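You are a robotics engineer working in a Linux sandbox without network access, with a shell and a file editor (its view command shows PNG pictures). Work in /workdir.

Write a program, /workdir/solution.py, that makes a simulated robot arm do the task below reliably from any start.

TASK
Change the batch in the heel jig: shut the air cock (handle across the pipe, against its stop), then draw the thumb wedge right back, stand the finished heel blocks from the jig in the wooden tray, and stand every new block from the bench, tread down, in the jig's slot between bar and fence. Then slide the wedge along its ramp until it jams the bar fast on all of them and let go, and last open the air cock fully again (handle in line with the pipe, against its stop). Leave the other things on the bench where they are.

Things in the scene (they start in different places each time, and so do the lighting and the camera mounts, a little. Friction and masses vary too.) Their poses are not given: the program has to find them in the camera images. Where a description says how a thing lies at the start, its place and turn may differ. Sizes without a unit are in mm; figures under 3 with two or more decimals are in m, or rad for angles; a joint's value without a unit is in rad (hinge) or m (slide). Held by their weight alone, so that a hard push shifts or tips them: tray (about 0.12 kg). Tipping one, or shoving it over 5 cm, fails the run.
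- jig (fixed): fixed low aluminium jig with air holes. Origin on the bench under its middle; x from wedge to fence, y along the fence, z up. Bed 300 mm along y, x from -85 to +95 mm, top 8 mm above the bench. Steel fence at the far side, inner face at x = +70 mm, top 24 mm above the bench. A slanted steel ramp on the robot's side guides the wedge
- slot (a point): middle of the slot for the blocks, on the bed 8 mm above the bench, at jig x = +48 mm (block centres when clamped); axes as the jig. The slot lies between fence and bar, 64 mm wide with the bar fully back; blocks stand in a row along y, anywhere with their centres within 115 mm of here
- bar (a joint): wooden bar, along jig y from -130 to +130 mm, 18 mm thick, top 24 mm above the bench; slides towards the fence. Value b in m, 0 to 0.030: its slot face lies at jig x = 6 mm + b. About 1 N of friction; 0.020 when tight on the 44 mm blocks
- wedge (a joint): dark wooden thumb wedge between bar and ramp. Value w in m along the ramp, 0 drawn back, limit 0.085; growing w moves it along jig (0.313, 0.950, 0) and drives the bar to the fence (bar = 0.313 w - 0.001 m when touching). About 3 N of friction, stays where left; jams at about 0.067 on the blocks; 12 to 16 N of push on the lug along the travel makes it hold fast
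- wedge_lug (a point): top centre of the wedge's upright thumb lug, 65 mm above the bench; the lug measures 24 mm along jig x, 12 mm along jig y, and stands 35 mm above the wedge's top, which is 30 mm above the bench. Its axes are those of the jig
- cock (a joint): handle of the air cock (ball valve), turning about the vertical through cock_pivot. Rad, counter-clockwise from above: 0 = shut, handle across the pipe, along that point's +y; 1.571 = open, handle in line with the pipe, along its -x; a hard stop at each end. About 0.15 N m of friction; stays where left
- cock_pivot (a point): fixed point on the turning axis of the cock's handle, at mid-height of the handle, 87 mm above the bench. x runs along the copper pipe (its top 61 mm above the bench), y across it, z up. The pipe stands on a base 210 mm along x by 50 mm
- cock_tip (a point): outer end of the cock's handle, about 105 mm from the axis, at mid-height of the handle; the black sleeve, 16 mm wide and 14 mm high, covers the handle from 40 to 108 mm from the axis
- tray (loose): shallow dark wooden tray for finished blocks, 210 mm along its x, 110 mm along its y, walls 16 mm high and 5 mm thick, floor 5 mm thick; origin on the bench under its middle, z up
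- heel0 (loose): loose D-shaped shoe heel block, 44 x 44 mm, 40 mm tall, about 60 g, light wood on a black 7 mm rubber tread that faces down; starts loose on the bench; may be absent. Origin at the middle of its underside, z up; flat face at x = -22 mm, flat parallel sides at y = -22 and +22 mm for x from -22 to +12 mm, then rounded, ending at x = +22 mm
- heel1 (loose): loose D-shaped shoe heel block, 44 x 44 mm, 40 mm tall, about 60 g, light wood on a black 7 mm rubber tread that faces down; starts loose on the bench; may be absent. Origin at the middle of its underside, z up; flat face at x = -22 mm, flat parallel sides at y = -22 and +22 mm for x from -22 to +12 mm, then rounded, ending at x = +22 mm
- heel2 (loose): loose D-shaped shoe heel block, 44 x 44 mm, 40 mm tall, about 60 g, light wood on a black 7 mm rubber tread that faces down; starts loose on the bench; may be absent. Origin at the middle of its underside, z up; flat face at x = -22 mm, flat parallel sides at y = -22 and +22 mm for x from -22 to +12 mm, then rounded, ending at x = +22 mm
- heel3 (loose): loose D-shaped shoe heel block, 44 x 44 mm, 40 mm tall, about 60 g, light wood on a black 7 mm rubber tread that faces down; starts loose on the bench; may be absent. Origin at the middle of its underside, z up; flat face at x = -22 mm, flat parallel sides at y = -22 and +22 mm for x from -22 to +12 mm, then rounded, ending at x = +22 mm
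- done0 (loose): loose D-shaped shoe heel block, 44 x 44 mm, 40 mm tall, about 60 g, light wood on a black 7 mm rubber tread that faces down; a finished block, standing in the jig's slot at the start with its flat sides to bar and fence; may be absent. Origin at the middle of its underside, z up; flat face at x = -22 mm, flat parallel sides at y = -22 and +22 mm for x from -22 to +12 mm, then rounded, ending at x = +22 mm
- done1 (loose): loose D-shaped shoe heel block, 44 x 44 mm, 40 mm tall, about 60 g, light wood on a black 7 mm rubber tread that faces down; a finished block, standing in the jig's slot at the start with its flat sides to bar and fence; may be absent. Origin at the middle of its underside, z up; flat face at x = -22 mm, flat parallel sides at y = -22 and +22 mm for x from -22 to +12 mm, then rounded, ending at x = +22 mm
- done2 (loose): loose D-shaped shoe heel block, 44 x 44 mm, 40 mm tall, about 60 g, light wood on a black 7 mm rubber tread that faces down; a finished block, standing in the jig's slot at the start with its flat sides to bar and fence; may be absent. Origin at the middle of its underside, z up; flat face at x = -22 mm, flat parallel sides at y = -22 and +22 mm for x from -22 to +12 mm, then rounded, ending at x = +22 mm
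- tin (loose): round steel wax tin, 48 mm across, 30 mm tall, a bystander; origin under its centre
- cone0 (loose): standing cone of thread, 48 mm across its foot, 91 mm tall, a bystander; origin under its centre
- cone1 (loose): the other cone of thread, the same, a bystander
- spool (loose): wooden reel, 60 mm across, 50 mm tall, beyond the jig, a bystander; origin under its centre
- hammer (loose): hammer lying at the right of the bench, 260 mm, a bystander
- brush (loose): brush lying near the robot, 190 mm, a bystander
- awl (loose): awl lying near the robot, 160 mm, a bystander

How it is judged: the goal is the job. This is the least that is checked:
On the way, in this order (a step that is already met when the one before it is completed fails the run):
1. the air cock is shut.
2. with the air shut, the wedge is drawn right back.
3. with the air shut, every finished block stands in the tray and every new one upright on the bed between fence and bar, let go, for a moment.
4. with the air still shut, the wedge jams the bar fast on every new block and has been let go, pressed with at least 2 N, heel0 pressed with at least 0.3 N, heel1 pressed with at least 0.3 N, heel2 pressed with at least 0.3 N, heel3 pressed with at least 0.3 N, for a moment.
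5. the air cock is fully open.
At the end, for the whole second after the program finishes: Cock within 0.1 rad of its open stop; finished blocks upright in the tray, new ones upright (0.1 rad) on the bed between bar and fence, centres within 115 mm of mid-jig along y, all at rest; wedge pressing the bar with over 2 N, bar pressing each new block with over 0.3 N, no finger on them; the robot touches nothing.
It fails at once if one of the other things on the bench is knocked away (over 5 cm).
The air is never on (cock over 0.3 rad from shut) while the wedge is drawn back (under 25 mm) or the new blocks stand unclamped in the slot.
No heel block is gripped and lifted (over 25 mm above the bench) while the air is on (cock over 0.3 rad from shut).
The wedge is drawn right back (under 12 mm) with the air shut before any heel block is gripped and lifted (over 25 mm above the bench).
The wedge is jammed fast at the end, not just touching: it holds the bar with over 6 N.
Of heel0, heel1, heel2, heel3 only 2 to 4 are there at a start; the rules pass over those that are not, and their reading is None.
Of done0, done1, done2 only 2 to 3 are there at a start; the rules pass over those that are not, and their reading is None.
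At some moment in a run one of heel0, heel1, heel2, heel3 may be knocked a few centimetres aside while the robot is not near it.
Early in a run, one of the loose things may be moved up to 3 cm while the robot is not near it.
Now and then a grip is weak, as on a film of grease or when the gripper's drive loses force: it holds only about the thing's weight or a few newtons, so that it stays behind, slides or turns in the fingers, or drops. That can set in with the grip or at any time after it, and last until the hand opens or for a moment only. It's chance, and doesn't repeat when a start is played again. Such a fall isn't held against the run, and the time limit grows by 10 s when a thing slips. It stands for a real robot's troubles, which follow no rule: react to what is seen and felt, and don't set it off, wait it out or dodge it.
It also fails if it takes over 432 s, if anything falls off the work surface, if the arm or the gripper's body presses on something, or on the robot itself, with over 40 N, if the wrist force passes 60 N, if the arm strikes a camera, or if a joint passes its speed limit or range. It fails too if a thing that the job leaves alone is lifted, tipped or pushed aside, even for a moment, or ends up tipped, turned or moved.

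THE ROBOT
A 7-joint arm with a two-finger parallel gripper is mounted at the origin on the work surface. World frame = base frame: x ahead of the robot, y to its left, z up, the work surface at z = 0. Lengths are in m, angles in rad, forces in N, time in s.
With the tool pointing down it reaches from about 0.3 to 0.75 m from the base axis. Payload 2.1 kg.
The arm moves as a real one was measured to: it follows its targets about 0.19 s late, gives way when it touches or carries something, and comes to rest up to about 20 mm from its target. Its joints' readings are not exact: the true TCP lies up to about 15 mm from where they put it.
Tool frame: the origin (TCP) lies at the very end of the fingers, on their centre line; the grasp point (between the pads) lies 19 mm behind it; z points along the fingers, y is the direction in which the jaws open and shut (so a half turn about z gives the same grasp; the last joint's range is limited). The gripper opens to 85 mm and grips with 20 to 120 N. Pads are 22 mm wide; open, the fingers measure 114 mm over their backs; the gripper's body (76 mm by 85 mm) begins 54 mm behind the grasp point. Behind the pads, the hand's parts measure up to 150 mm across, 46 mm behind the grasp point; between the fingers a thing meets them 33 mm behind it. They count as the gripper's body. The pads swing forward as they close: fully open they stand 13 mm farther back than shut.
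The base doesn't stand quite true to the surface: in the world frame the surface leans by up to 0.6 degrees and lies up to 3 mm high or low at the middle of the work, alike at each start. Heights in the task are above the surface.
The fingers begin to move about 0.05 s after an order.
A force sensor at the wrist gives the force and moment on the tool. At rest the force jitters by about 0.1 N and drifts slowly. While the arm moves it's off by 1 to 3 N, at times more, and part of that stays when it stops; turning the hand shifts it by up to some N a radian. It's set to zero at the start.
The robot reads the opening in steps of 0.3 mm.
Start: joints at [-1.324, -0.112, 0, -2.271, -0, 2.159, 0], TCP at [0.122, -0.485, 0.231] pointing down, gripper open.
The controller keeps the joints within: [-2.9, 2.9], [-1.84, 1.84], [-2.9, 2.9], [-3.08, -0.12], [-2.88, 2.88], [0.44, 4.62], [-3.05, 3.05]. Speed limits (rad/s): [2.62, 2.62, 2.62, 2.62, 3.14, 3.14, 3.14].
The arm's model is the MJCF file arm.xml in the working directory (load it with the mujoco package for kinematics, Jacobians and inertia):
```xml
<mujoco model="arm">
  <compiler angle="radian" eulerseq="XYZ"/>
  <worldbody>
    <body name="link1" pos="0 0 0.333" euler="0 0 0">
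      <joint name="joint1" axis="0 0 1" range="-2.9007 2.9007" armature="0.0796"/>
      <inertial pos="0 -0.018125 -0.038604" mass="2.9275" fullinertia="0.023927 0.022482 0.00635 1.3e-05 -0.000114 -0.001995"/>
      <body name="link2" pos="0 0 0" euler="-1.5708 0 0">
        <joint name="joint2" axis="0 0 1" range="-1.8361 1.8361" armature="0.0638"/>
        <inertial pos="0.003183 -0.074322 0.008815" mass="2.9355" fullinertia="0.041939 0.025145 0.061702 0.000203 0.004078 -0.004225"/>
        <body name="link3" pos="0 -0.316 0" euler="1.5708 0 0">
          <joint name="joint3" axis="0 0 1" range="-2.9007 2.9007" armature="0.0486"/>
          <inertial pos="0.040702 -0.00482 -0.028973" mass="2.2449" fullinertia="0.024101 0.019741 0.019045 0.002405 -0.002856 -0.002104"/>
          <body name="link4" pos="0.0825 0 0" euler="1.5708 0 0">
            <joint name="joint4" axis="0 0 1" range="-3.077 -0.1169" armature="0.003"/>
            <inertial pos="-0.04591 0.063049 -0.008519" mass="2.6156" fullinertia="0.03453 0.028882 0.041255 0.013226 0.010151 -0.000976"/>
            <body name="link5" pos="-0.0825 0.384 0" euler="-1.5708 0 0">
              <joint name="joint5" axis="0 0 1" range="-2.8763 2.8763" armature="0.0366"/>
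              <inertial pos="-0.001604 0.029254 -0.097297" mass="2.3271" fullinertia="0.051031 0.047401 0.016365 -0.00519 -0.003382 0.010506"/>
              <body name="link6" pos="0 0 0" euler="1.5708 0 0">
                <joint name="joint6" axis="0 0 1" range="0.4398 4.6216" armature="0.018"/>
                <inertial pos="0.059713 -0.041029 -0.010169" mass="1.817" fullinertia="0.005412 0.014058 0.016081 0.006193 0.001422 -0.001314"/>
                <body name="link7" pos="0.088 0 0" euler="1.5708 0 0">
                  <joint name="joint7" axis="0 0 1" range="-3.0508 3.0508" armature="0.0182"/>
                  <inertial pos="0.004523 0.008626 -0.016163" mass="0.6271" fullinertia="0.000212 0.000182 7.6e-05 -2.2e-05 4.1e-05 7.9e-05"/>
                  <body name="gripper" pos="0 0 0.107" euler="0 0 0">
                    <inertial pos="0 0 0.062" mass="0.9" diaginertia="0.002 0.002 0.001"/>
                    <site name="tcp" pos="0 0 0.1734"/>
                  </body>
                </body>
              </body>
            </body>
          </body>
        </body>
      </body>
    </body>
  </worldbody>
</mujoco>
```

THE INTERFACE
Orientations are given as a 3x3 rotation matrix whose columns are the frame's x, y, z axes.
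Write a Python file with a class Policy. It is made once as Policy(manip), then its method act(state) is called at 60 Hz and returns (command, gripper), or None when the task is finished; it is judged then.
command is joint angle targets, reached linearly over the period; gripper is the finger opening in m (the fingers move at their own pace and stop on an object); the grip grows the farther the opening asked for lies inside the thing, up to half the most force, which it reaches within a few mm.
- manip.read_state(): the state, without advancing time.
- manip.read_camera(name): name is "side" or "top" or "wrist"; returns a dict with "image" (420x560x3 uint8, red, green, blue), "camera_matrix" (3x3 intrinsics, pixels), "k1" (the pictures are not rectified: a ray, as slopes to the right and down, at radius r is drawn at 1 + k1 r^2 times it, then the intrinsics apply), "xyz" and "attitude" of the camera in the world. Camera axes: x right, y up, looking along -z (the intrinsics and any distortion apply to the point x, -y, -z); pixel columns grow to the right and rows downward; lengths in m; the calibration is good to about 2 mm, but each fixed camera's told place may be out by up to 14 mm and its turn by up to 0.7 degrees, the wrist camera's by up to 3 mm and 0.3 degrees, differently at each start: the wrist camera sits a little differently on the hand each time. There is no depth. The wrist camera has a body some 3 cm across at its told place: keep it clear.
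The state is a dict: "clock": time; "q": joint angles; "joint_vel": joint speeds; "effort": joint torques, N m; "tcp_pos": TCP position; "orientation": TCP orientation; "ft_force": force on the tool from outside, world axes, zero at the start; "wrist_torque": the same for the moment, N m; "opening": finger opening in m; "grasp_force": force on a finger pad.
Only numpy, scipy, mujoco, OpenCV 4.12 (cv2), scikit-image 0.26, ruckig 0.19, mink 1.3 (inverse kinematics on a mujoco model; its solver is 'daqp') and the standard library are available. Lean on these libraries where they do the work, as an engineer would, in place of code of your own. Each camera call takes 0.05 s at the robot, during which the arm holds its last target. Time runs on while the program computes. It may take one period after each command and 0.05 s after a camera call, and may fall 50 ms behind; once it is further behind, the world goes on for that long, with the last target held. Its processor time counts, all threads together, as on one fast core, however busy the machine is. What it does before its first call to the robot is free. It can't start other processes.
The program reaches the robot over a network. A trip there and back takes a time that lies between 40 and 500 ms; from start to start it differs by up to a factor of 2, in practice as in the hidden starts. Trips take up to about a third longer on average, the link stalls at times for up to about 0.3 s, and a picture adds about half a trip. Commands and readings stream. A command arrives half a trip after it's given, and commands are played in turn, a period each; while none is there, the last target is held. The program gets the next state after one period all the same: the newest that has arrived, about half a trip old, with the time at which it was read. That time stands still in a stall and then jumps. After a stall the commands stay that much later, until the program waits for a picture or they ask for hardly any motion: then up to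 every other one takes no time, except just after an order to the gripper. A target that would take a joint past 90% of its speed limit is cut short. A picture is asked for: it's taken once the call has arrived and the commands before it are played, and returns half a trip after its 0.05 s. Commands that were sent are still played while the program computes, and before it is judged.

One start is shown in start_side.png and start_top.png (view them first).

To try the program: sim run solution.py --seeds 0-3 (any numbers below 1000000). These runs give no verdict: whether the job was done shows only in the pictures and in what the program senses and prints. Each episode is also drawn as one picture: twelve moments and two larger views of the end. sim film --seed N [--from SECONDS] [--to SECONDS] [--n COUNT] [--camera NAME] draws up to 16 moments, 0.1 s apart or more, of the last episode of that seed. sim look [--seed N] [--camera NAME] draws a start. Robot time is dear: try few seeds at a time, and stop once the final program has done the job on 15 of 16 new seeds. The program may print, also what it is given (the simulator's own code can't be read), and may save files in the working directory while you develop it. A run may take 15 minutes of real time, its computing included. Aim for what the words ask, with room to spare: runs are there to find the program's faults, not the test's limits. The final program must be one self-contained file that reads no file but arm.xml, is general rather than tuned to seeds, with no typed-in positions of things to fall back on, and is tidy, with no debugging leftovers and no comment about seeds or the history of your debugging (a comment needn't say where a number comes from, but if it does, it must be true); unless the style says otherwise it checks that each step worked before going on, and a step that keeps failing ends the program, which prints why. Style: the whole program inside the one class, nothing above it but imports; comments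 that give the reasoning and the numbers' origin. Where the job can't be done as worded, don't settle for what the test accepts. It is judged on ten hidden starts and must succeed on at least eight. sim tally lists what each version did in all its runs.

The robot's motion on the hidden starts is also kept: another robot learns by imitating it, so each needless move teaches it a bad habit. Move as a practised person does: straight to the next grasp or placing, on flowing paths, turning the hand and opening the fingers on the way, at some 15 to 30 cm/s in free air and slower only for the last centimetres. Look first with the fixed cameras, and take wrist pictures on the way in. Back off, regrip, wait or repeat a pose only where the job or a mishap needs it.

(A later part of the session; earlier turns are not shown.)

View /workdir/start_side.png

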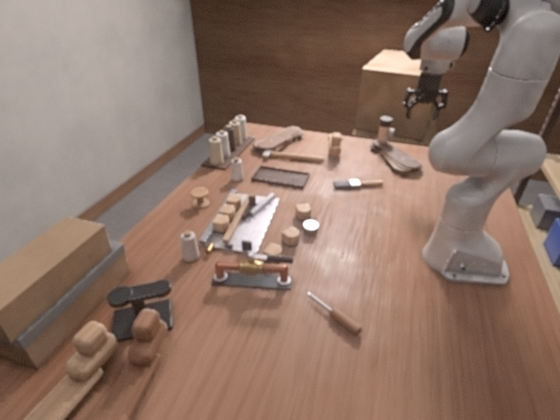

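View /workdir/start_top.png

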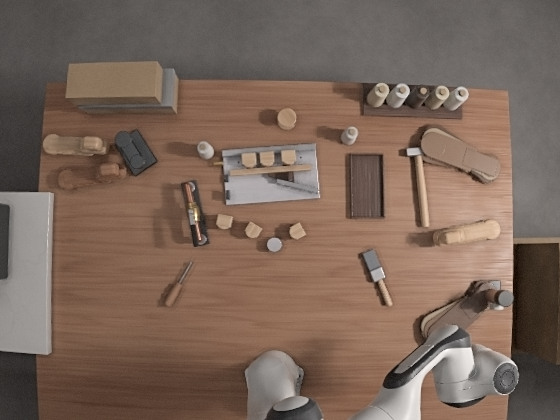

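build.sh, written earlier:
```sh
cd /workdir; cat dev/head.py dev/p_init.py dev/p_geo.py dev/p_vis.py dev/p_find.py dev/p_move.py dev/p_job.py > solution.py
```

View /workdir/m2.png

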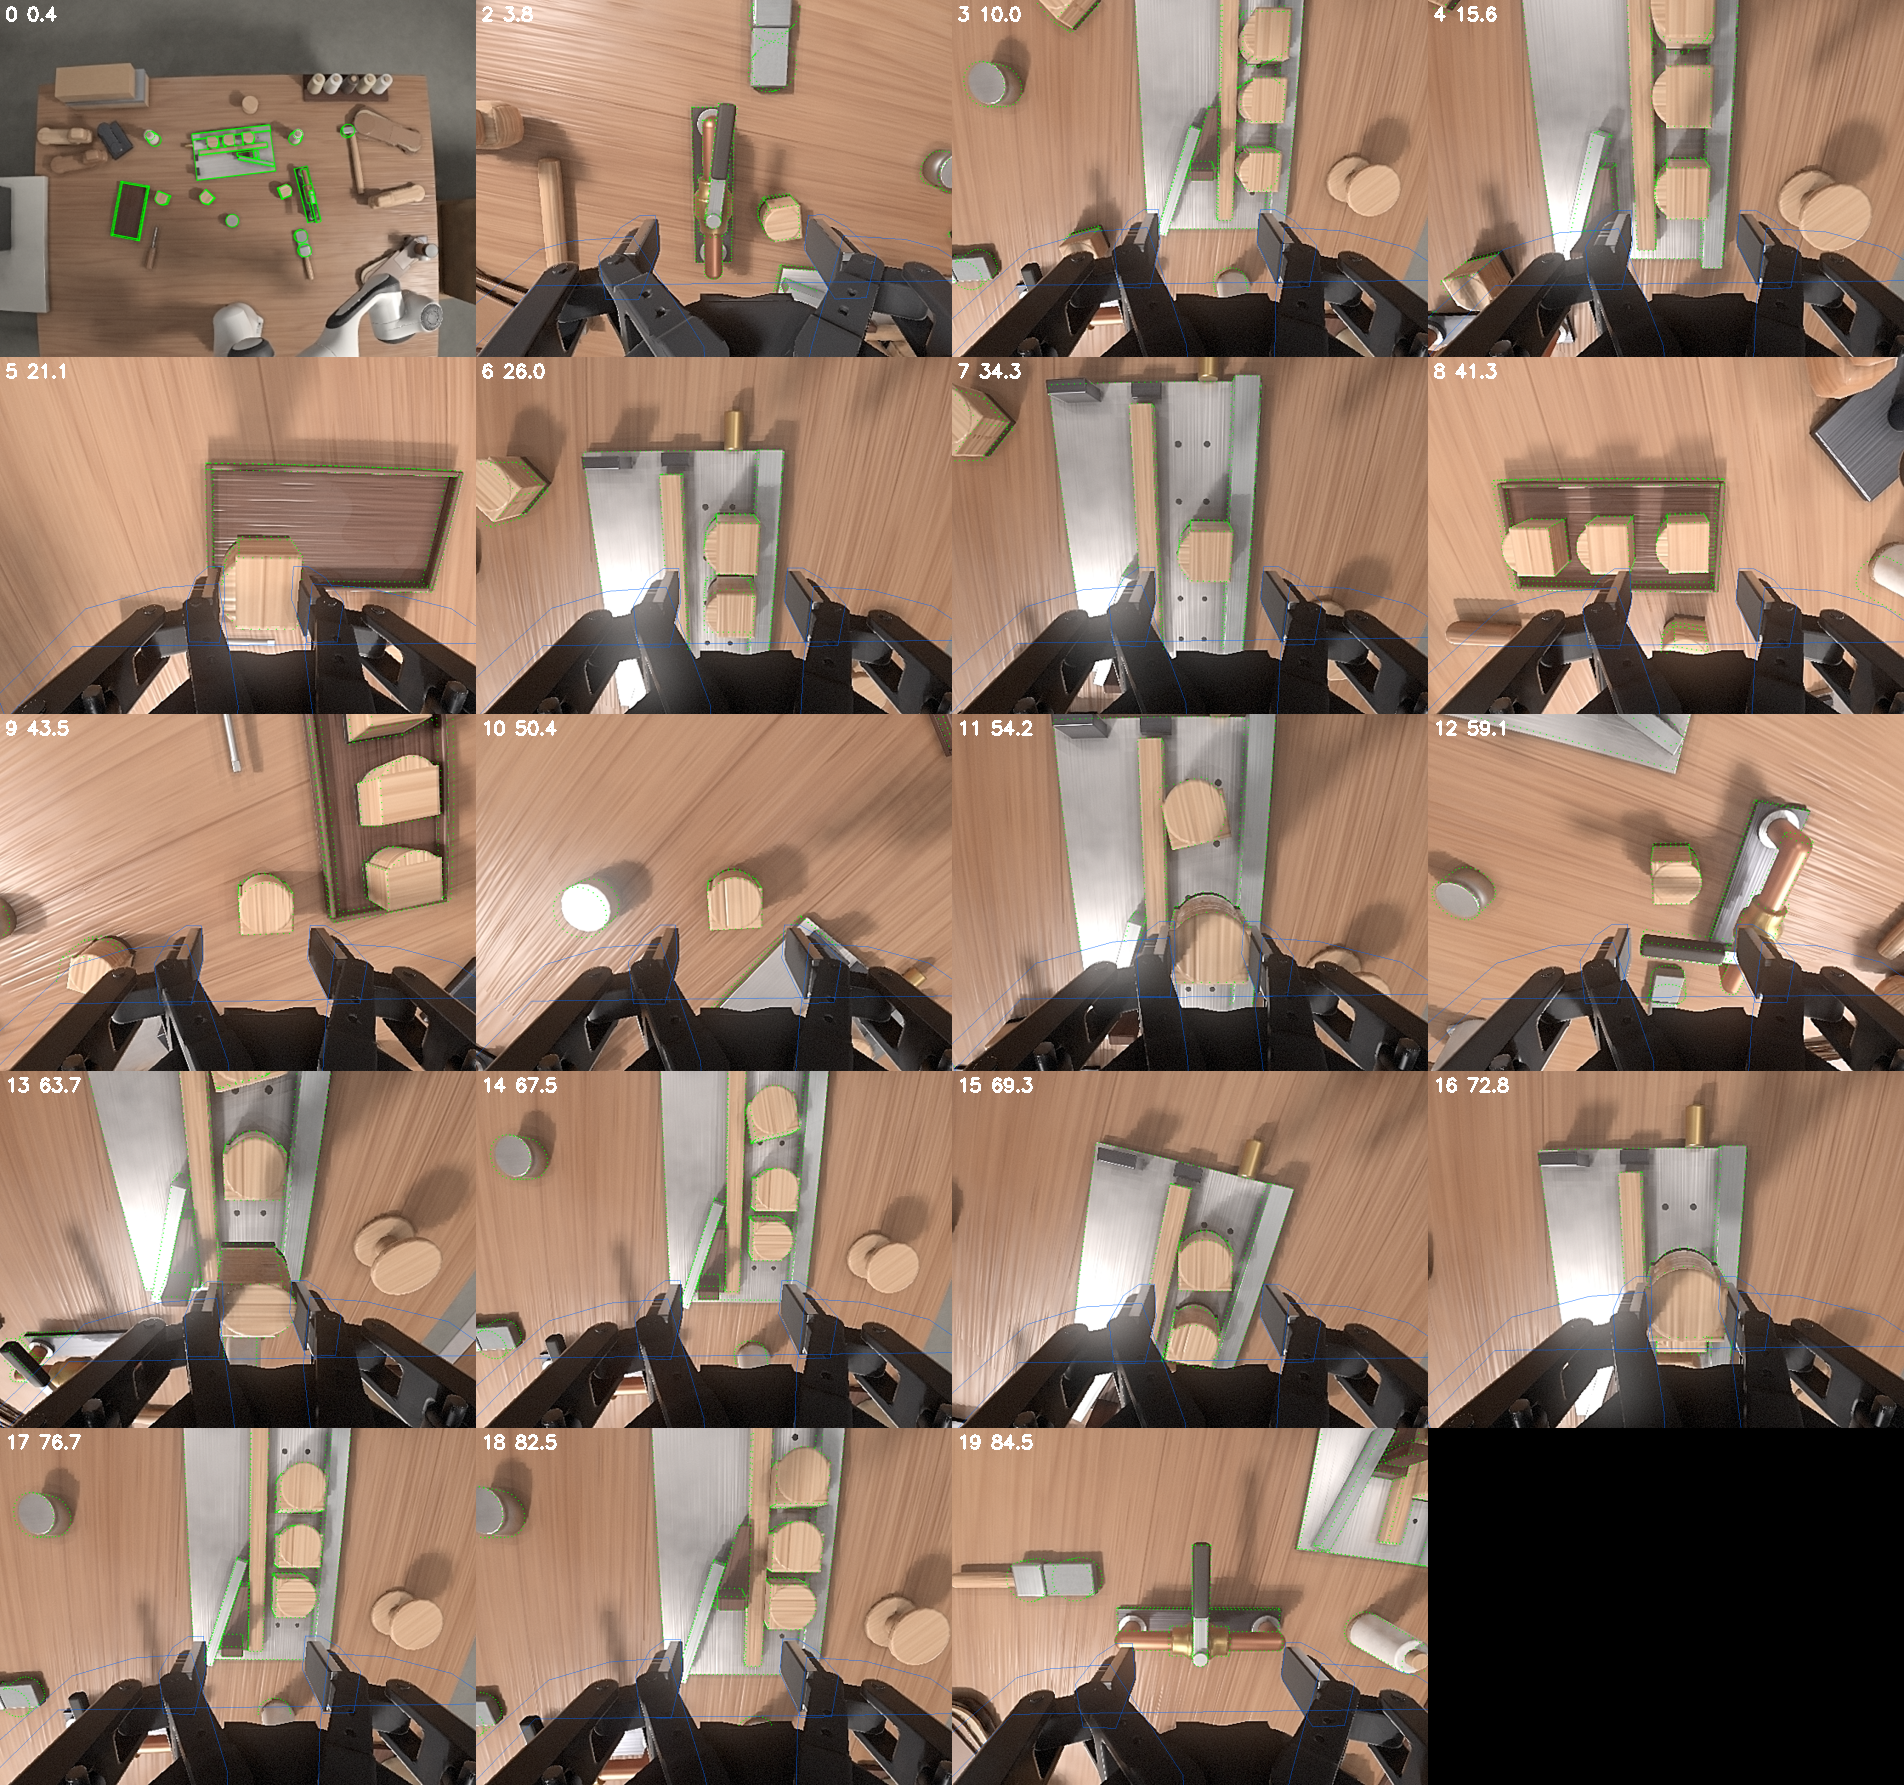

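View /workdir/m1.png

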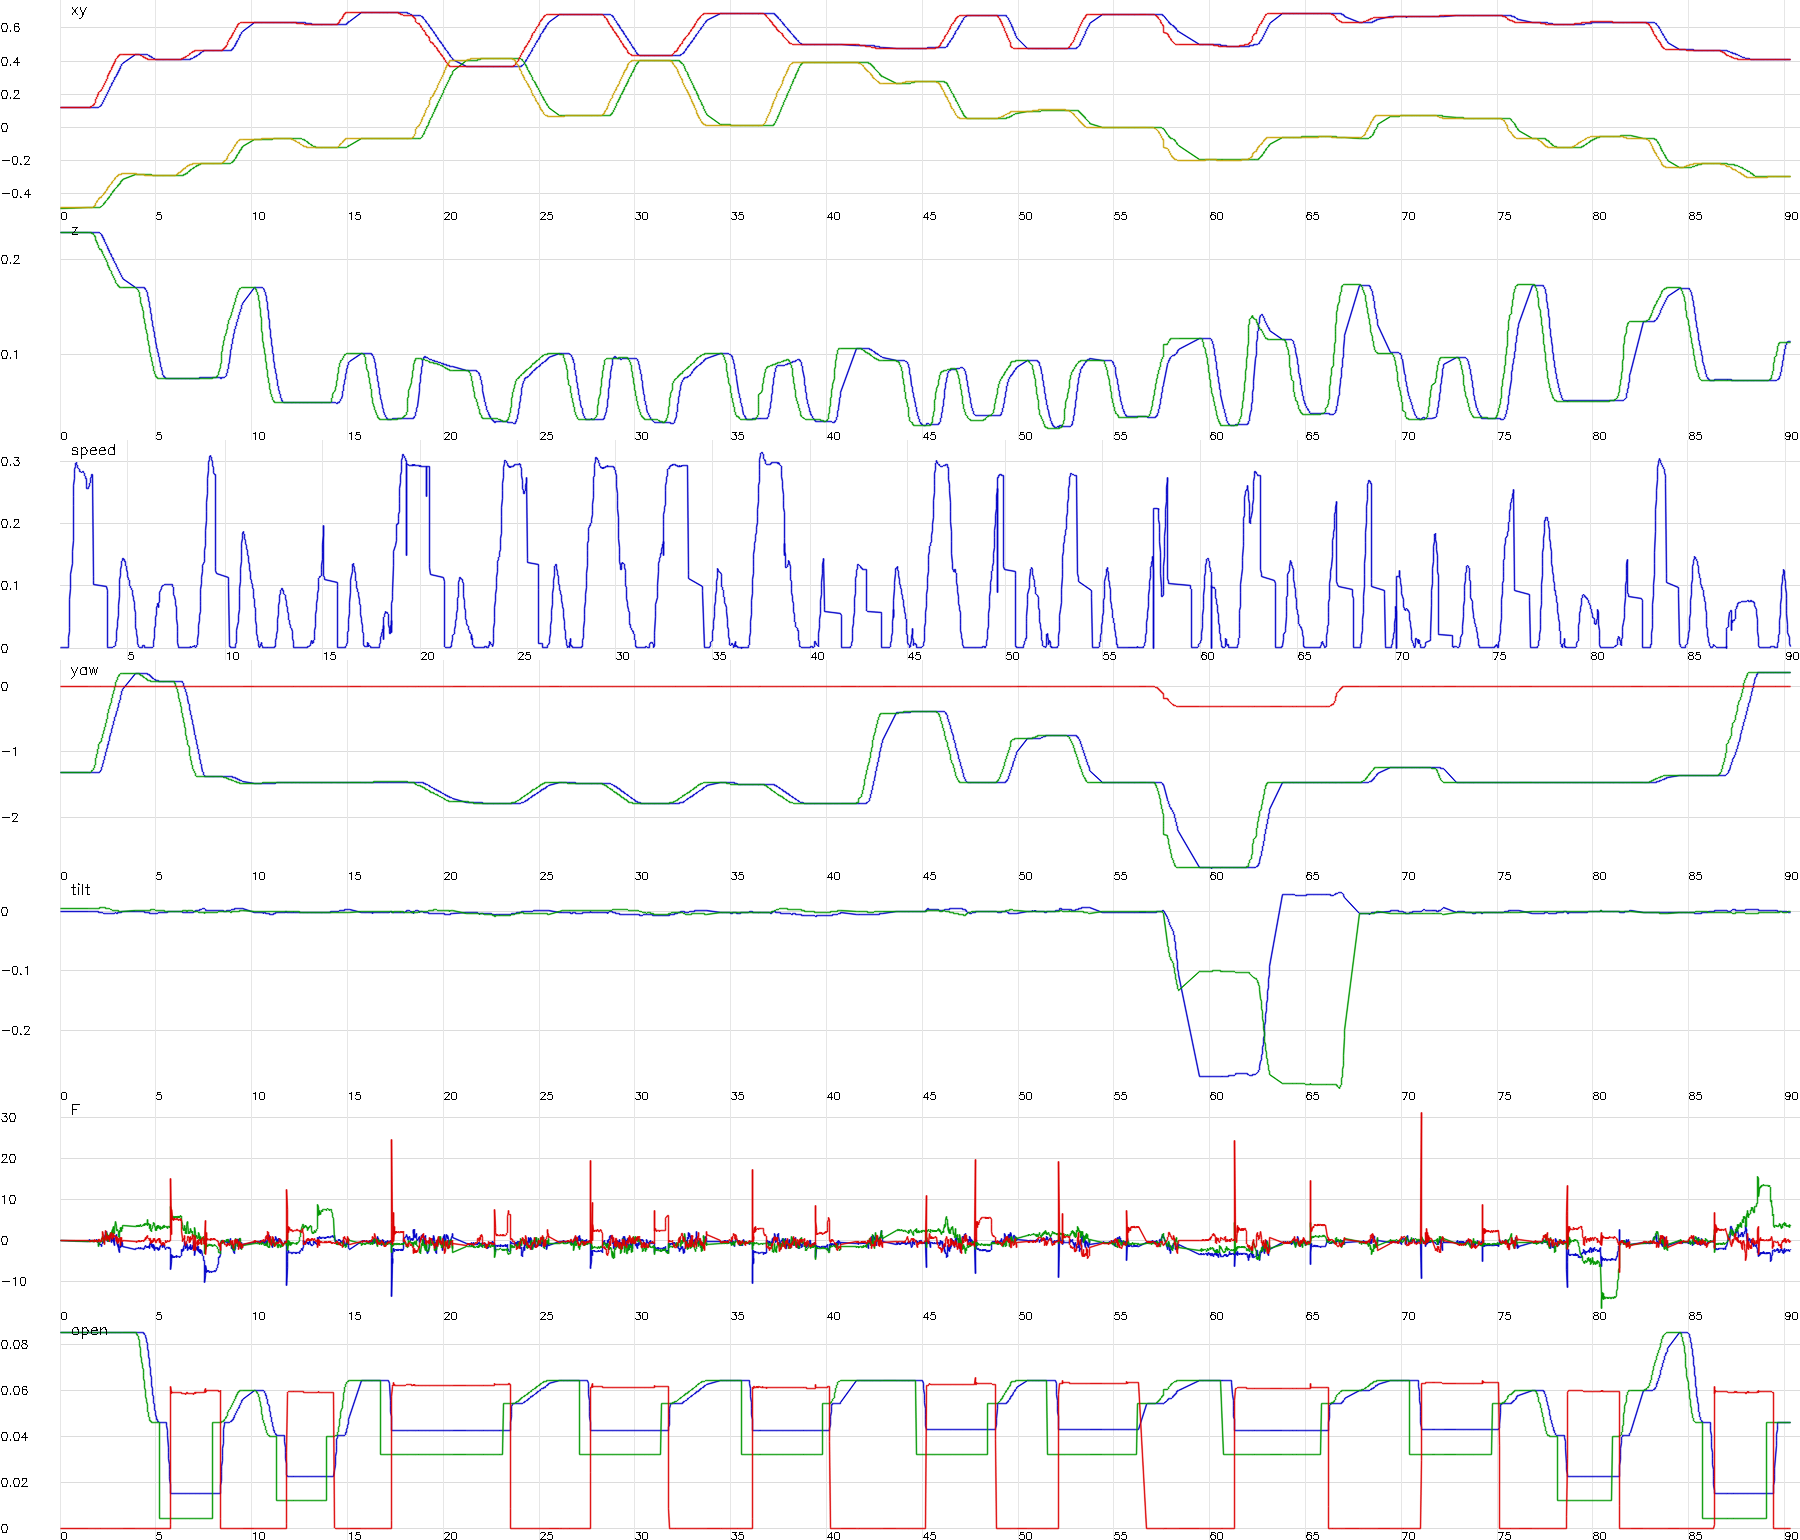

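```bash
cd /workdir && sh dev/build.sh; wc solution.py; cat solution.py | sed -n 1,520p
```

```bash
cd /workdir && sim tally; ls pics data dev; cat dev/sub.py dev/build.sh dev/mkdbg.py
```

```text
 1437  9021 78431 solution.py
from collections import deque
from itertools import product
from types import SimpleNamespace

import cv2
import mink
import mujoco
import numpy as np
from scipy.spatial import ConvexHull
from scipy.spatial.transform import Rotation


class Policy:
    """Changes the batch in the heel jig.

    The top camera gives the layout. A wrist picture on the way in to each grasp places the thing
    relative to the hand, which cancels the error of the joint readings. The job is a generator that
    yields one command a period; a step that keeps failing raises RuntimeError, which ends it.
    Lengths are in m unless marked, forces in N.
    """

    DT = 1 / 60
    TRIES = 4

    # The arm is a spring to its targets: joint springs and dampers plus a Cartesian set at the
    # flange. Stiffnesses agree with a fit of logged torques to target errors; the dampers are those
    # usual with these springs and give about the stated lag.
    JOINT_SPRING = np.array([40, 30, 50, 25, 35, 25, 10.0])
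    JOINT_DAMPER = np.array([4, 6, 5, 5, 3, 2, 1.0])
    FLANGE_SPRING = np.array([400, 400, 400, 15, 15, 15.0])
    FLANGE_DAMPER = np.array([37, 37, 37, 2, 2, 2.0])
    # Torque beyond the rigid model, fitted to logged free motion: a constant and a share of the
    # gravity torque, once as a bias and once as dry friction.
    BIAS = np.array([[-0.40, -0.79, 0.0, -1.15, 0.0, 0.04, 0.0], [0, 0.032, 0, 0.096, 0, 0, 0]])
    FRICTION = np.array([[0.82, 0.50, 0.85, 0.72, 0.50, 0.71, 0.52], [0, 0.019, 0, 0.009, 0, 0, 0]])

    FAST, NEAR, SLOW = 0.28, 0.14, 0.05         # m/s: free air, beside things, last centimetre
    TURN_RATE = 1.6                             # rad/s, half the wrist joints' limit

    TRAVEL = np.array([0.313, 0.950, 0.0])      # of the wedge, in the jig's frame
    LUG = np.array([-0.032, -0.111, 0.065])     # its top when drawn back, measured in wrist pictures
    JAMMED = 0.067
    OPEN = 1.571
    UP = np.array([0, 0, 1.0])

    def __init__(self, manip):
        cv2.setNumThreads(1)
        self.manip = manip
        self.model = mujoco.MjModel.from_xml_path("arm.xml")
        self.arm = mink.Configuration(self.model)
        self.tool_task = mink.FrameTask("tcp", "site", position_cost=1.0, orientation_cost=0.3)
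        # The spare freedom keeps the elbow up (joint 3 near 0) unless the tool needs otherwise.
        self.elbow_task = mink.PostureTask(self.model, cost=np.array([0, 0, 0.01, 0, 0, 0, 0]))
        self.elbow_task.set_target(np.zeros(7))
        self.joint_limits = [mink.ConfigurationLimit(self.model, min_distance_from_limits=0.05)]
        # Set-points are averaged over half a second, which rounds corners, starts and stops.
        self.window = np.hanning(32)[1:-1] / np.hanning(32).sum()
        self.build_shapes()
        self.hands = [self.build_hand(gap) for gap in range(0, 88, 2)]
        self.top_correction = np.eye(4)
        self.wrist_correction = np.zeros(3)
        self.trips, self.free_readings = [], []
        self.watch = self.way_out = self.cock_halfway = None
        self.bar_pushed = False
        self.state = None
        self.program = self.job()

    def act(self, state):
        self.state = state
        try:
            return next(self.program, None)
        except RuntimeError as why:
            print(f"Stopped at {state['clock']:.0f} s: {why}")
            return None

    # ------------------------------------------------------------------ geometry

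    @staticmethod
    def frame(x=0.0, y=0.0, z=0.0, yaw=0.0, pitch=0.0, roll=0.0):
        pose = np.eye(4)
        pose[:3, :3] = Rotation.from_euler("ZYX", [yaw, pitch, roll]).as_matrix()
        pose[:3, 3] = x, y, z
        return pose

    @staticmethod
    def apply(pose, points):
        return np.asarray(points) @ pose[:3, :3].T + pose[:3, 3]

    @staticmethod
    def heading(pose):
        return np.arctan2(pose[1, 0], pose[0, 0])

    @staticmethod
    def wrap(angle, period=2 * np.pi):
        return (angle + period / 2) % period - period / 2

    @staticmethod
    def solid(corners_mm, spacing=0.005):
        """A convex body: its corners, its face planes, and points spread along its edges."""
        corners = np.asarray(corners_mm, float) / 1000
        hull = ConvexHull(corners)
        rows = []
        for face, others in enumerate(hull.neighbors):
            for k, other in enumerate(others):
                n1, n2 = hull.equations[[face, other], :3]
                if face < other and n1 @ n2 < 0.9999:
                    a, b = corners[np.delete(hull.simplices[face], k)]
                    length = np.linalg.norm(b - a)
                    count = max(1, round(length / spacing))
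                    rows += [np.r_[a + (b - a) * (i + 0.5) / count, (b - a) / length, n1, n2]
                             for i in range(count)]
        edges = np.reshape(rows, (-1, 4, 3))
        return SimpleNamespace(corners=corners, planes=np.unique(hull.equations.round(6), axis=0),
                               points=edges[:, 0], along=edges[:, 1], normals=edges[:, 2:])

    def box(self, x, y, z, spacing=0.005):
        return self.solid(list(product(x, y, z)), spacing)

    def prism(self, outline, z):
        return self.solid([(x, y, h) for x, y in outline for h in z])

    @staticmethod
    def circle(radius, count=16):
        angle = np.arange(count) * 2 * np.pi / count
        return radius * np.c_[np.cos(angle), np.sin(angle)]

    def build_shapes(self):
        """Sizes in mm, from the task where it gives them, otherwise measured in wrist pictures."""
        box, prism, circle = self.box, self.prism, self.circle
        self.bed = box((-85, 95), (-150, 150), (0, 8))
        fence = box((70, 90), (-150, 150), (8, 24))
        ramp = prism([(-15, -18.5), (-26.5, -14.7), (-69, -144), (-57.5, -147.8)], (8, 27))
        self.jig_fixtures = [self.bed, fence, ramp]
        self.nozzle = box((38, 62), (150, 185), (0, 14))
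        self.bar = box((-12, 6), (-130, 130), (8, 24))
        self.wedge = prism([(-13, -45), (-23, -45), (-49, -125), (-13, -125)], (8, 30))
        self.lug = box(self.LUG[0] * 1000 + np.array([-12, 12]),
                       self.LUG[1] * 1000 + np.array([-6, 6]), (30, 65))

        def tube(radius, half):
            return self.solid([(x, y, 50 + z) for y, z in circle(radius) for x in (-half, half)])
        self.pipe, self.valve = tube(11, 92), tube(17, 33)
        self.cock_fixtures = [box((-105, 105), (-25, 25), (0, 8)), self.pipe, self.valve]
        self.handle = [box((-8, 8), (40, 108), (80, 94)), box((-7, 7), (0, 40), (85, 89)),
                       prism(circle(8, 12), (80, 94))]

        self.tray_outline = box((-105, 105), (-55, 55), (0, 16))
        self.tray_parts = [box((-105, 105), (-55, 55), (0, 5))]
        for s in (-1, 1):
            self.tray_parts += [box((-105, 105), (50 * s, 55 * s), (5, 16)),
                                box((100 * s, 105 * s), (-50, 50), (5, 16))]

        # The block's frame is put at its centre, so that it turns about that when it tumbles.
        square = [(-22, -22), (-22, 22), (12, 22), (12, -22)]
        nose = [(22 * np.cos(a), 22 * np.sin(a)) for a in np.linspace(-1, 1, 9)]
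        self.wood = prism(square + nose, (-13, 20))
        self.tread = prism(square + nose, (-20, -13))
        self.lid = prism(square + nose, (19, 20))
        self.palm = box((-38, 38), (-43, 43), (-125, -104), 1)      # as much as the camera sees of it
        camera = box((-85, -54), (-6, 25), (-158, -128), 1)
        self.hand_body = [box((-38, 38), (-43, 43), (-260, -73), 1), camera]
        self.disc = prism(circle(24), (0, 30))
        self.cone = self.solid([(*p, 0) for p in circle(24)] + [(*p, 91) for p in circle(17)])

    @staticmethod
    def pad_setback(opening):
        """The pads swing on an arc: 13 mm behind the TCP when fully open."""
        return 0.013 * (opening / 0.085) ** 2.4

    def build_hand(self, gap):
        """Pads, finger links, body and wrist camera in the tool frame, at an opening in mm."""
        y, z = gap / 2, -1000 * self.pad_setback(gap / 1000)
        knuckle = 63 + 12 * gap / 85
        pad = [(y, z), (y + 9, z), (y + 14.5, z - 15), (y + 14.5, z - 40), (y, z - 40)]
        links = [(y, z - 38), (y + 24, z - 42), (knuckle, -62), (knuckle, -100), (12, -100)]
        return [self.solid([(x, s * a, b) for x in (-half, half) for a, b in side], 1)
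                for s in (-1, 1) for side, half in ((pad, 11), (links, 19))] + self.hand_body

    def hand_parts(self, opening):
        return self.hands[round(opening * 500)]

    def jig_parts(self, joints):
        slide = self.frame(*self.TRAVEL * joints[1])
        return ([(part, np.eye(4)) for part in self.jig_fixtures]
                + [(self.bar, self.frame(joints[0])), (self.wedge, slide), (self.lug, slide)])

    def cock_parts(self, joints):
        return ([(part, np.eye(4)) for part in self.cock_fixtures]
                + [(part, self.frame(yaw=joints[0])) for part in self.handle])

    @staticmethod
    def thing(pose, parts, joints=(), **more):
        """parts is a list of solids, or a function that places them for given joint values."""
        layout = parts if callable(parts) else lambda _: [(part, np.eye(4)) for part in parts]
        return SimpleNamespace(pose=pose, layout=layout, joints=np.array(joints, float), **more)

    @staticmethod
    def bodies(*things):
        return [(part, t.pose @ local) for t in things for part, local in t.layout(t.joints)]

    # ------------------------------------------------------------------ vision

    def develop(self, shot, screens):
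        """Turn a picture into a view: camera, colour maps, and the bodies that block the sight."""
        pose = np.eye(4)
        pose[:3, :3], pose[:3, 3] = shot["attitude"] * [1, -1, -1], shot["xyz"]
        image = cv2.GaussianBlur(np.float32(shot["image"]), (0, 0), 0.7) + 12
        # Most of any picture is bench; colours are taken relative to it, so the lighting drops out.
        few = image[::4, ::4].reshape(-1, 3)
        bench = np.median(few[few[:, 0] > 1.28 * few[:, 2]], axis=0)
        r, g, b = cv2.split(image / bench)
        light = np.log(g)
        # Ratios of colours don't change in shadow. The blocks are yellower than the reddish bench;
        # metal has none of the warmth (red over blue) of any wood.
        warmth = 1 + np.log(r / b) / np.log(bench[0] / bench[2])
        yellow = np.log(g * g / (r * b))
        return SimpleNamespace(
            pose=pose, matrix=shot["camera_matrix"], k1=shot["k1"], screens=screens,
            colour=cv2.merge([g, 2 * (r - g), 1.5 * (b - g), 3 * yellow]), light=light, yellow=yellow,
            warmth=warmth, grey=np.clip((0.6 - warmth) / 0.3, 0, 1), black=np.clip((-0.5 - light) / 0.4, 0, 1))

    def light_wood(self, view, plan):
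        return np.clip(plan.of(view.yellow) / self.block_yellow, 0, 1) * (1 - plan.of(view.grey))

    def take_picture(self, camera):
        """A picture takes one and a half round trips and 0.05 s, which tells how slow the link is."""
        asked = self.manip.read_state()["clock"]
        shot = self.manip.read_camera(camera)
        self.state = self.manip.read_state()
        self.trips.append((self.state["clock"] - asked - 0.05) / 1.5)
        return shot

    def look_top(self):
        view = self.develop(self.take_picture("top"), [])
        view.pose = self.top_correction @ view.pose
        return view

    def look_wrist(self):
        shot = self.take_picture("wrist")
        self.tare()
        tool = self.tool_pose()
        parts = self.hand_parts(self.state["opening"])[:-2] + [self.palm]
        view = self.develop(shot, [(part, tool) for part in parts])
        view.pose[:3, 3] += tool[:3, :3] @ self.wrist_correction
        return view

    def calibrate_wrist(self):
        """The open pads are in every wrist picture; where they appear shows how the camera sits."""
        view = self.look_wrist()
        view.screens = []
        inner = 500 * self.state["opening"]
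        pads = [self.box((-10.5, 10.5), (s * inner, s * (inner + 6.5)), (-45, -13), 0.002) for s in (-1, 1)]
        tool = self.tool_pose()
        fingers = self.thing(tool, pads)
        if self.fit([view], fingers, [0.003] * 3 + [1e-5] * 3, reaches=(12, 10, 8, 6, 4, 3, 2)) > 0.4:
            self.wrist_correction = -(np.linalg.inv(tool) @ fingers.pose)[:3, 3]

    @staticmethod
    def project(view, points):
        local = (points - view.pose[:3, 3]) @ view.pose[:3, :3]
        slope = local[..., :2] / np.maximum(local[..., 2:], 0.01)
        # Far outside the picture the lens polynomial would fold points back into it.
        slope *= 1 + view.k1 * np.minimum((slope ** 2).sum(-1, keepdims=True), 1.6)
        return slope @ view.matrix[:2, :2].T + view.matrix[:2, 2]

    @staticmethod
    def sample(image, pixels):
        return cv2.remap(image, np.float32(pixels), None, cv2.INTER_LINEAR,
                         borderMode=cv2.BORDER_REPLICATE)

    def in_sight(self, view, points, bodies):
        """Which points lie in the picture with none of the bodies in front of them."""
        pixels = self.project(view, points)
        clear = ((pixels > 2) & (pixels < np.array(view.light.shape[::-1]) - 3)).all(-1)
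        for part, pose in view.screens + bodies:
            inverse = np.linalg.inv(pose)
            normal, offset = part.planes[:, :3], part.planes[:, 3] + 0.0004
            start = self.apply(inverse, view.pose[:3, 3]) @ normal.T + offset
            rise = self.apply(inverse, points) @ normal.T + offset - start
            crossing = -start / np.where(np.abs(rise) < 1e-9, 1e-9, rise)
            enter = np.where(rise < 0, crossing, 0).max(-1)
            leave = np.where(rise >= 0, crossing, 1).min(-1)
            clear &= enter >= np.minimum(leave, 1)
        return clear

    def plan_view(self, view, centre, half, step):
        """A square map of the level plane through centre, as the camera sees it."""
        count = round(half / step)
        axis = np.arange(-count, count + 1) * step
        points = np.stack(np.broadcast_arrays(axis[None], axis[:, None], 0.0), -1) + centre
        pixels = self.project(view, points)
        eye = view.pose[:3, 3]

        def stencil(bodies, size=count):
            mask = np.zeros((2 * size + 1, 2 * size + 1), np.uint8)
            for part, pose in bodies:
                rays = self.apply(pose, part.corners) - eye
                hits = eye + rays * (centre[2] - eye[2]) / np.minimum(rays[:, 2:], -0.01)
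                outline = np.int32(((hits - centre)[:, :2] / step + size) * 16)
                cv2.fillConvexPoly(mask, cv2.convexHull(outline), 1, shift=4)
            return np.float32(mask)

        inside = ((pixels > 0) & (pixels < np.array(view.light.shape[::-1]) - 1)).all(-1)
        return SimpleNamespace(points=points, stencil=stencil, step=step,
                               seen=np.float32(inside) * (1 - stencil(view.screens)),
                               of=lambda image: self.sample(image, pixels))

    @staticmethod
    def match(plan, layers):
        """Score for each place of the plan; layers are pairs of (evidence, template)."""
        pad = len(layers[0][1]) // 2
        return sum(cv2.matchTemplate(np.pad(evidence * plan.seen, pad), template, cv2.TM_CCORR)
                   for evidence, template in layers)

    @staticmethod
    def with_rim(mask, width):
        """A template that scores the mean inside a shape less the mean in a rim round it."""
        rim = cv2.dilate(mask, cv2.getStructuringElement(cv2.MORPH_ELLIPSE, (2 * width + 1,) * 2)) - mask
        return mask / mask.sum() - rim / rim.sum()

    def visible_edges(self, view, thing, others):
        """Indices, part by part, of the edge points that the camera should see."""
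        own = self.bodies(thing)
        chosen = []
        for part, pose in own:
            to_eye = self.apply(np.linalg.inv(pose), view.pose[:3, 3]) - part.points
            facing = np.einsum("nij,nj->ni", part.normals, to_eye) > 0
            sharp = (part.normals[:, 0] * part.normals[:, 1]).sum(-1) < 0.7
            chosen.append(np.flatnonzero((facing.sum(1) == 1) | (facing.all(1) & sharp)))
        points = np.vstack([self.apply(pose, part.points[i]) for (part, pose), i in zip(own, chosen)])
        return chosen, self.in_sight(view, points, own + others)

    def edge_offsets(self, view, pixels, normals, reach):
        """Distance along each normal to the likeliest colour edge, and that edge's strength."""
        steps = np.arange(-reach - 2, reach + 3)
        line = pixels[:, None] + steps[:, None] * normals[:, None]
        sideways = normals[:, None, ::-1] * [1, -1]
        profile = sum(self.sample(view.colour, line + k * sideways) for k in (-1.5, 0, 1.5)) / 3
        slope = np.linalg.norm(profile[:, 2:] - profile[:, :-2], axis=-1)
        before, here, after = slope[:, :-2], slope[:, 1:-1], slope[:, 2:]
        strength = np.tanh(here / 0.18) * (here >= before) * (here > after)
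        best = np.argmax(strength * np.exp(-0.5 * (steps[2:-2] / (0.7 * reach)) ** 2), axis=1)
        at = np.arange(len(pixels)), best
        fraction = 0.5 * (after - before)[at] / np.maximum((2 * here - before - after)[at], 1e-6)
        return best - reach + np.clip(fraction, -0.5, 0.5), strength[at]

    def fit(self, views, thing, doubt, others=(), reaches=(6, 4, 3, 2)):
        """Move a thing until its edges lie on those in the views; return the share that does.

        doubt holds the standard deviations of its present pose (shift, turn) and joint values.
        """
        pose, joints, doubt = thing.pose.copy(), thing.joints.copy(), np.array(doubt)
        x = np.zeros(len(doubt))

        def place(x):
            thing.pose = pose.copy()
            thing.pose[:3, :3] = Rotation.from_rotvec(x[3:6] * doubt[3:6]).as_matrix() @ pose[:3, :3]
            thing.pose[:3, 3] += x[:3] * doubt[:3]
            thing.joints = joints + x[6:] * doubt[6:]
            return self.bodies(thing)

        def pixels_of(view, bodies, chosen, ahead=0.0):
            return self.project(view, np.vstack(
                [self.apply(at, part.points[i] + ahead * part.along[i])
                 for (part, at), i in zip(bodies, chosen)]))

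        share = 0.0
        for reach in reaches:
            nudged = [place(x + 0.01 * unit) for unit in np.eye(len(x))]
            bodies = place(x)
            found = []
            for view in views:
                chosen, clear = self.visible_edges(view, thing, list(others))
                if clear.sum() < 10:
                    continue
                pixels = pixels_of(view, bodies, chosen)[clear]
                along = pixels_of(view, bodies, chosen, 0.001)[clear] - pixels
                normals = along[:, ::-1] * [1, -1] / (np.linalg.norm(along, axis=1, keepdims=True) + 1e-9)
                slopes = [((pixels_of(view, b, chosen)[clear] - pixels) * normals).sum(1) / 0.01
                          for b in nudged]
                found.append(np.column_stack([*self.edge_offsets(view, pixels, normals, reach), *slopes]))
            if not found:
                return 0.0
            found = np.vstack(found)
            offset, strength, slopes = found[:, 0], found[:, 1], found[:, 2:]
            step = np.zeros(len(x))
            for scale in np.array([1, 0.5, 0.3, 0.3]) * reach:
                # Neighbouring points err alike, so each counts as a measurement good to 2 px only.
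                weight = strength / (1 + ((offset - slopes @ step) / scale) ** 2) ** 2 / 2 ** 2
                step = np.linalg.solve(slopes.T * weight @ slopes + np.eye(len(x)),
                                       slopes.T @ (weight * offset) - x)
            x += step
            share = np.mean(strength * (np.abs(offset - slopes @ step) < 1.2))
        place(x)
        return share

    # ------------------------------------------------------------------ finding things

    def spot(self, view, thing, evidence, paint, radius, turns, ignore=(), step=0.004):
        """Put a thing where its templates, tried at the given turns, best match the evidence maps.

        Returns the score of that match.
        """
        extent = max(np.linalg.norm(part.corners[:, :2], axis=1).max() for part, _ in self.bodies(thing))
        size = round((extent + 0.035) / step)
        centre = thing.pose[:3, 3] + [0, 0, thing.level]
        plan = self.plan_view(view, centre, radius + size * step, step)
        plan.seen *= 1 - cv2.dilate(plan.stencil(ignore), None, iterations=2)
        allowed = (np.linalg.norm(plan.points - centre, axis=-1) < radius) & self.within_reach(plan.points)
        evidence, best = evidence(plan), (-np.inf, thing.pose)
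        for turn in turns:
            pose = thing.pose @ self.frame(yaw=turn)
            templates = paint(lambda part, at=np.eye(4): plan.stencil([(part, pose @ at)], size))
            score = np.where(allowed, self.match(plan, list(zip(evidence, templates))), -np.inf)
            at = np.unravel_index(score.argmax(), score.shape)
            if score[at] > best[0]:
                pose[:2, 3] = plan.points[at][:2]
                best = score[at], pose
        thing.pose = best[1]
        return best[0]

    @staticmethod
    def within_reach(points, beyond=0.0):
        """The arm's ring of reach, ahead of the base, with a little to spare."""
        radius = np.linalg.norm(points[..., :2], axis=-1)
        return (radius > 0.24) & (radius < 0.8 + beyond) & (points[..., 0] > 0.2)

    @staticmethod
    def slopes(image, full):
        """The two components of the gradient, levelled off at a step of the given size."""
        dx, dy = (cv2.Sobel(cv2.GaussianBlur(image, (0, 0), 0.8), -1, *d, scale=0.4) for d in ((1, 0), (0, 1)))
        size = np.maximum(np.hypot(dx, dy), full)
        return [dx / size, dy / size]

    def spot_jig(self, view, radius, turns):
        self.spot(view, self.jig, lambda plan: [2 * plan.of(view.grey) - 1],
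                  lambda draw: [self.with_rim(draw(self.bed), 4)], radius, turns)

    def spot_tray(self, view, radius, turns, step=0.004):
        # Glare can make its floor as light as the bench, but it is darker all round its rim.
        # Its redder colour tells that rim from the edge of its shadow.
        self.spot(view, self.tray,
                  lambda plan: self.slopes(-plan.of(view.light), 0.3) + self.slopes(-plan.of(view.yellow), 0.05),
                  lambda draw: 2 * self.slopes(draw(self.tray_outline), 1), radius, turns,
                  self.bodies(self.cock), step)

    def spot_cock(self, view, radius, turns, step=0.004):
        # Lightness and yellowness, against the bench, of base, copper, brass, sleeve, lever and hub.
        tones = [(-1, 0), (0.3, -1.5), (0.5, 1.5), (-1, 0), (1, 0), (1, 0)]

        def paint(draw):
            canvas = 0
            for (part, at), tone in zip(self.cock_parts(self.cock.joints), tones):
                mask = draw(part, at)
                canvas = canvas * (1 - mask) + np.float32(tone)[:, None, None] * mask
            return canvas
        return self.spot(view, self.cock, lambda plan: np.clip([plan.of(view.light) / 0.5, plan.of(view.yellow) / 0.12], -1, 1),
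                  paint, radius, turns, step=step)

    def scan_joint(self, view, thing, index, values, parts, evidence, others=(), ground=None):
        """Set a joint to the value at which its parts cover the most of their own colour."""
        plan = self.plan_view(view, thing.pose[:3, 3] + [0, 0, thing.level], 0.19, 0.002)
        evidence = (2 * plan.of(evidence) - 1) * plan.seen * (1 - plan.stencil(others))
        if ground:
            evidence *= plan.stencil([(ground, thing.pose)])
        scores = []
        for thing.joints[index] in values:
            moving = [(part, at) for part, at in self.bodies(thing) if any(part is p for p in parts)]
            scores.append((plan.stencil(moving) * evidence).sum())
        thing.joints[index] = values[np.argmax(scores)]

    @staticmethod
    def peaks(plan, score, least, apart):
        """Places where the score tops the threshold, best first, no two closer than apart."""
        while score.max() > least:
            point = plan.points[np.unravel_index(score.argmax(), score.shape)]
            score[np.linalg.norm(plan.points - point, axis=-1) < apart] = -np.inf
            yield point

    def over(self, thing, point, part, margin=0.0):
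        """Whether a point lies over the given box-shaped part of a thing."""
        local = self.apply(np.linalg.inv(thing.pose), point)[..., :2]
        low, high = part.corners[:, :2].min(0), part.corners[:, :2].max(0)
        return ((local > low - margin) & (local < high + margin)).all(-1)

    def floor(self, point):
        """Height of what a block would stand on there, in the frame of the joint readings."""
        for thing, part in ((self.jig, self.bed), (self.tray, self.tray_parts[0])):
            if self.over(thing, point, part):
                local = self.apply(np.linalg.inv(thing.pose), point)
                return self.apply(thing.pose, [*local[:2], part.corners[:, 2].max()])[2]
        marks = np.array([t.pose[:3, 3] for t in (self.jig, self.tray, self.cock)])
        return np.average(marks[:, 2], weights=np.linalg.norm(marks[:, :2] - point[:2], axis=1) ** -2)

    def woodlike_jig_parts(self):
        return [(self.bar, self.jig.pose @ self.frame(self.jig.joints[0])), (self.nozzle, self.jig.pose)]

    def block_places(self, view, centre, half, known=()):
        """Patches of light wood of a block's size, other than the bar and the known things."""
        plan = self.plan_view(view, centre, half, 0.003)
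        alike = self.bodies(self.cock, *known) + self.woodlike_jig_parts()
        wood = self.light_wood(view, plan) * (1 - plan.stencil(alike)) * plan.seen
        # Whichever way one looks from a block's middle there is wood 13 mm out and none 40 mm out.
        # A tool's handle is too thin for the first and too long for the second.
        wood = cv2.GaussianBlur(wood, (0, 0), 1)
        radius = np.hypot(*np.mgrid[-14:15, -14:15]) * plan.step
        least = cv2.erode(wood, np.uint8(radius < 0.0135), borderValue=0)
        most = cv2.dilate(wood, np.uint8(np.abs(radius - 0.04) < 0.002))
        score = least - 0.3 * most
        # The reel beyond the jig is of the same wood, but nothing of the job is out there.
        beyond = self.apply(np.linalg.inv(self.jig.pose), plan.points)[..., 0] > 0.11
        return list(self.peaks(plan, np.where(beyond | ~self.within_reach(plan.points), 0, score), 0.65, 0.04))

    def new_block(self, point, finished):
        pose = self.frame(*point[:2], self.floor(point) + 0.02)
        return self.thing(pose, [self.wood, self.tread], level=0.02,
                          finished=finished, placed=False, tumbled=False, crooked=False, tries=0)

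    @staticmethod
    def upper_half(part, pose):
```

```text
version 1, dev/explore.py: 2 runs, on seeds 0-1; peak wrist force 1 N, highest fall 0 mm, largest shift of a thing to be left alone 0 mm
version 2, dev/dbg.py: 1 runs, on seeds 0; peak wrist force 15 N, highest fall 0 mm, largest shift of a thing to be left alone 0 mm
version 3, dev/dbg.py: 1 runs, on seeds 0; peak wrist force 16 N, highest fall 0 mm, largest shift of a thing to be left alone 0 mm
version 4, dev/dbg.py: 1 runs, on seeds 0; peak wrist force 13 N, highest fall 0 mm, largest shift of a thing to be left alone 0 mm
version 5, dev/dbg.py: 4 runs, on seeds 6,9,22,32; peak wrist force 15 N, highest fall 0 mm, largest shift of a thing to be left alone 0 mm
The program as it stands hasn't run.
data:
e0_0.png
e0_1.png
e0_10.png
e0_11.png
e0_12.png
e0_13.png
e0_14.png
e0_15.png
e0_16.png
e0_17.png
e0_18.png
e0_2.png
e0_3.png
e0_4.png
e0_5.png
e0_6.png
e0_7.png
e0_8.png
e0_9.png
e1_0.png
e1_1.png
e1_10.png
e1_11.png
e1_12.png
e1_13.png
e1_14.png
e1_15.png
e1_16.png
e1_17.png
e1_18.png
e1_2.png
e1_3.png
e1_4.png
e1_5.png
e1_6.png
e1_7.png
e1_8.png
e1_9.png
ex_17992225510.pkl
ex_17992225538.pkl
run_17992239195.pkl
run_17992240039.pkl
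run_17992241112.pkl
run_17992244807.pkl
run_17992244829.pkl
run_17992244835.pkl
run_17992244863.pkl

dev:
an1.py
an2.py
an3.py
an4.py
build.sh
dbg.py
explore.py
geo.py
geo2.py
head.py
mkdbg.py
off.py
p_find.py
p_geo.py
p_init.py
p_job.py
p_move.py
p_vis.py
plot.py
show.py
sub.py
t1.py
t2.py
t3.py
t4.py
t5.py
t6.py

pics:
film_2_0.png
film_2_1.png
film_3_0.png
film_4_0.png
film_5_0.png
film_9_22.png
film_9_32.png
film_9_6.png
film_9_9.png
look_1.png
look_10.png
look_11.png
look_12.png
look_13.png
look_14.png
look_15.png
look_16.png
look_17.png
look_18.png
look_19.png
look_2.png
look_20.png
look_21.png
look_22.png
look_23.png
look_24.png
look_25.png
look_26.png
look_27.png
look_28.png
look_29.png
look_3.png
look_30.png
look_31.png
look_32.png
look_33.png
look_34.png
look_35.png
look_36.png
look_37.png
look_38.png
look_39.png
look_4.png
look_40.png
look_41.png
look_42.png
look_43.png
look_44.png
look_45.png
look_46.png
look_47.png
look_48.png
look_49.png
look_5.png
look_50.png
look_51.png
look_52.png
look_53.png
look_54.png
look_55.png
look_56.png
look_57.png
look_58.png
look_59.png
look_6.png
look_60.png
look_61.png
look_62.png
look_63.png
look_64.png
look_65.png
look_66.png
look_67.png
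look_68.png
look_69.png
look_7.png
look_70.png
look_8.png
look_9.png
part_0_0.png
part_1_0.png
part_2_0.png
part_3_0.png
part_4_0.png
part_5_0.png
def sub(f,*prs):
    f='/workdir/dev/p_%s.py'%f; s=open(f).read()
    for a,b in prs:
        assert a in s,(f,a); s=s.replace(a,b)
    open(f,'w').write(s)
def cut(f,a,b,new):
    f='/workdir/dev/p_%s.py'%f; s=open(f).read(); i=s.index(a); j=s.index(b,i) if b else len(s); open(f,'w').write(s[:i]+new+s[j:])
cd /workdir; cat dev/head.py dev/p_init.py dev/p_geo.py dev/p_vis.py dev/p_find.py dev/p_move.py dev/p_job.py > solution.py
python dev/mkdbg.py
s=open('/workdir/solution.py').read()
s+='''

import pickle, time, traceback, os
Base=Policy
class Spy:
    def __init__(s,m,p): s.m=m; s.p=p
    def read_state(s): return s.m.read_state()
    def read_camera(s,n):
        c=s.m.read_camera(n); s.p.pics.append(dict(name=n,shot=c,state=s.m.read_state(),i=len(s.p.log),before=s.p.snap(),wc=s.p.wrist_correction.copy(),tc=s.p.top_correction.copy())); return c
class Policy(Base):
    def __init__(s,m):
        s.log=[]; s.pics=[]; s.ev=[]; super().__init__(Spy(m,s))
    def snap(s):
        if not hasattr(s,'bystanders'): return None
        return [{k:(v.copy() if isinstance(v,np.ndarray) else v) for k,v in vars(t).items() if k!='layout'}|{'tall':t.layout(t.joints)[0][0] is s.cone} for t in s.things()]
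    def note(s,*a): s.ev.append((round(s.state['clock'],2),len(s.pics)-1)+a)
    def fit(s,views,t,*a,**k):
        r=super().fit(views,t,*a,**k)
        if len(s.pics)>1: s.note('fit',len(t.joints),len(t.layout(t.joints)),round(float(r),2),np.round(t.pose[:3,3]*1000,1).tolist(),round(float(s.heading(t.pose)),3),round(float(t.pose[2,2]),3),np.round(t.joints,4).tolist())
        return r
    def err(s): 
        h=s.hand_pose(s.tool_pose()); return np.round((h[:3]-s.aim[:3])*1000,1).tolist(),np.round(s.wrap(h[3:]-s.aim[3:6]),3).tolist()
    def grip(s,w):
        r=yield from super().grip(w); s.note('GRIP',w,bool(r),round(s.state['opening'],4),round(s.state['grasp_force'],1),s.err(),np.round(s.pushing(),1).tolist()); return r
    def press(s,d,f,l):
        r=yield from super().press(d,f,l); s.note('PRESS',f,round(float(r),1),s.err(),np.round(s.pushing(),1).tolist()); return r
    def slide_wedge(s,*a):
        r=yield from super().slide_wedge(*a); s.note('WEDGE',np.round(r,4).tolist()); return r
    def plan_transfer(s,b):
        p=super().plan_transfer(b); s.note('plan',round(float(p.cost),2),round(float(p.gap)*1000,1),np.round(p.pick,3).tolist(),p.opening,p.final,np.round(p.place,3).tolist()); return p
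    def act(s,st):
        try: r=super().act(st)
        except Exception: traceback.print_exc(); print(traceback.format_exc()); r=None
        if s.pics and 'after' not in s.pics[-1]:
            for p in s.pics: p.setdefault('after',s.snap())
        if r is not None: s.log.append((st,r[0],r[1],s.window@np.array(s.recent),s.arm.q,s.rub.copy()))
        if r is None or len(s.log)%1800==0 and SAFE:
            s.fn=getattr(s,'fn','data/run_%d.pkl'%int(time.time()*10))
            pickle.dump((s.log,s.pics,s.ev,getattr(s,'block_yellow',0)),open(s.fn,'wb'))
            if r is None: print(s.fn,'trip',round(float(np.median(s.trips)),2),'wc',np.round(s.wrist_correction*1000,1))
        return r
SAFE=True
'''
open('/workdir/dev/dbg.py','w').write(s)
```

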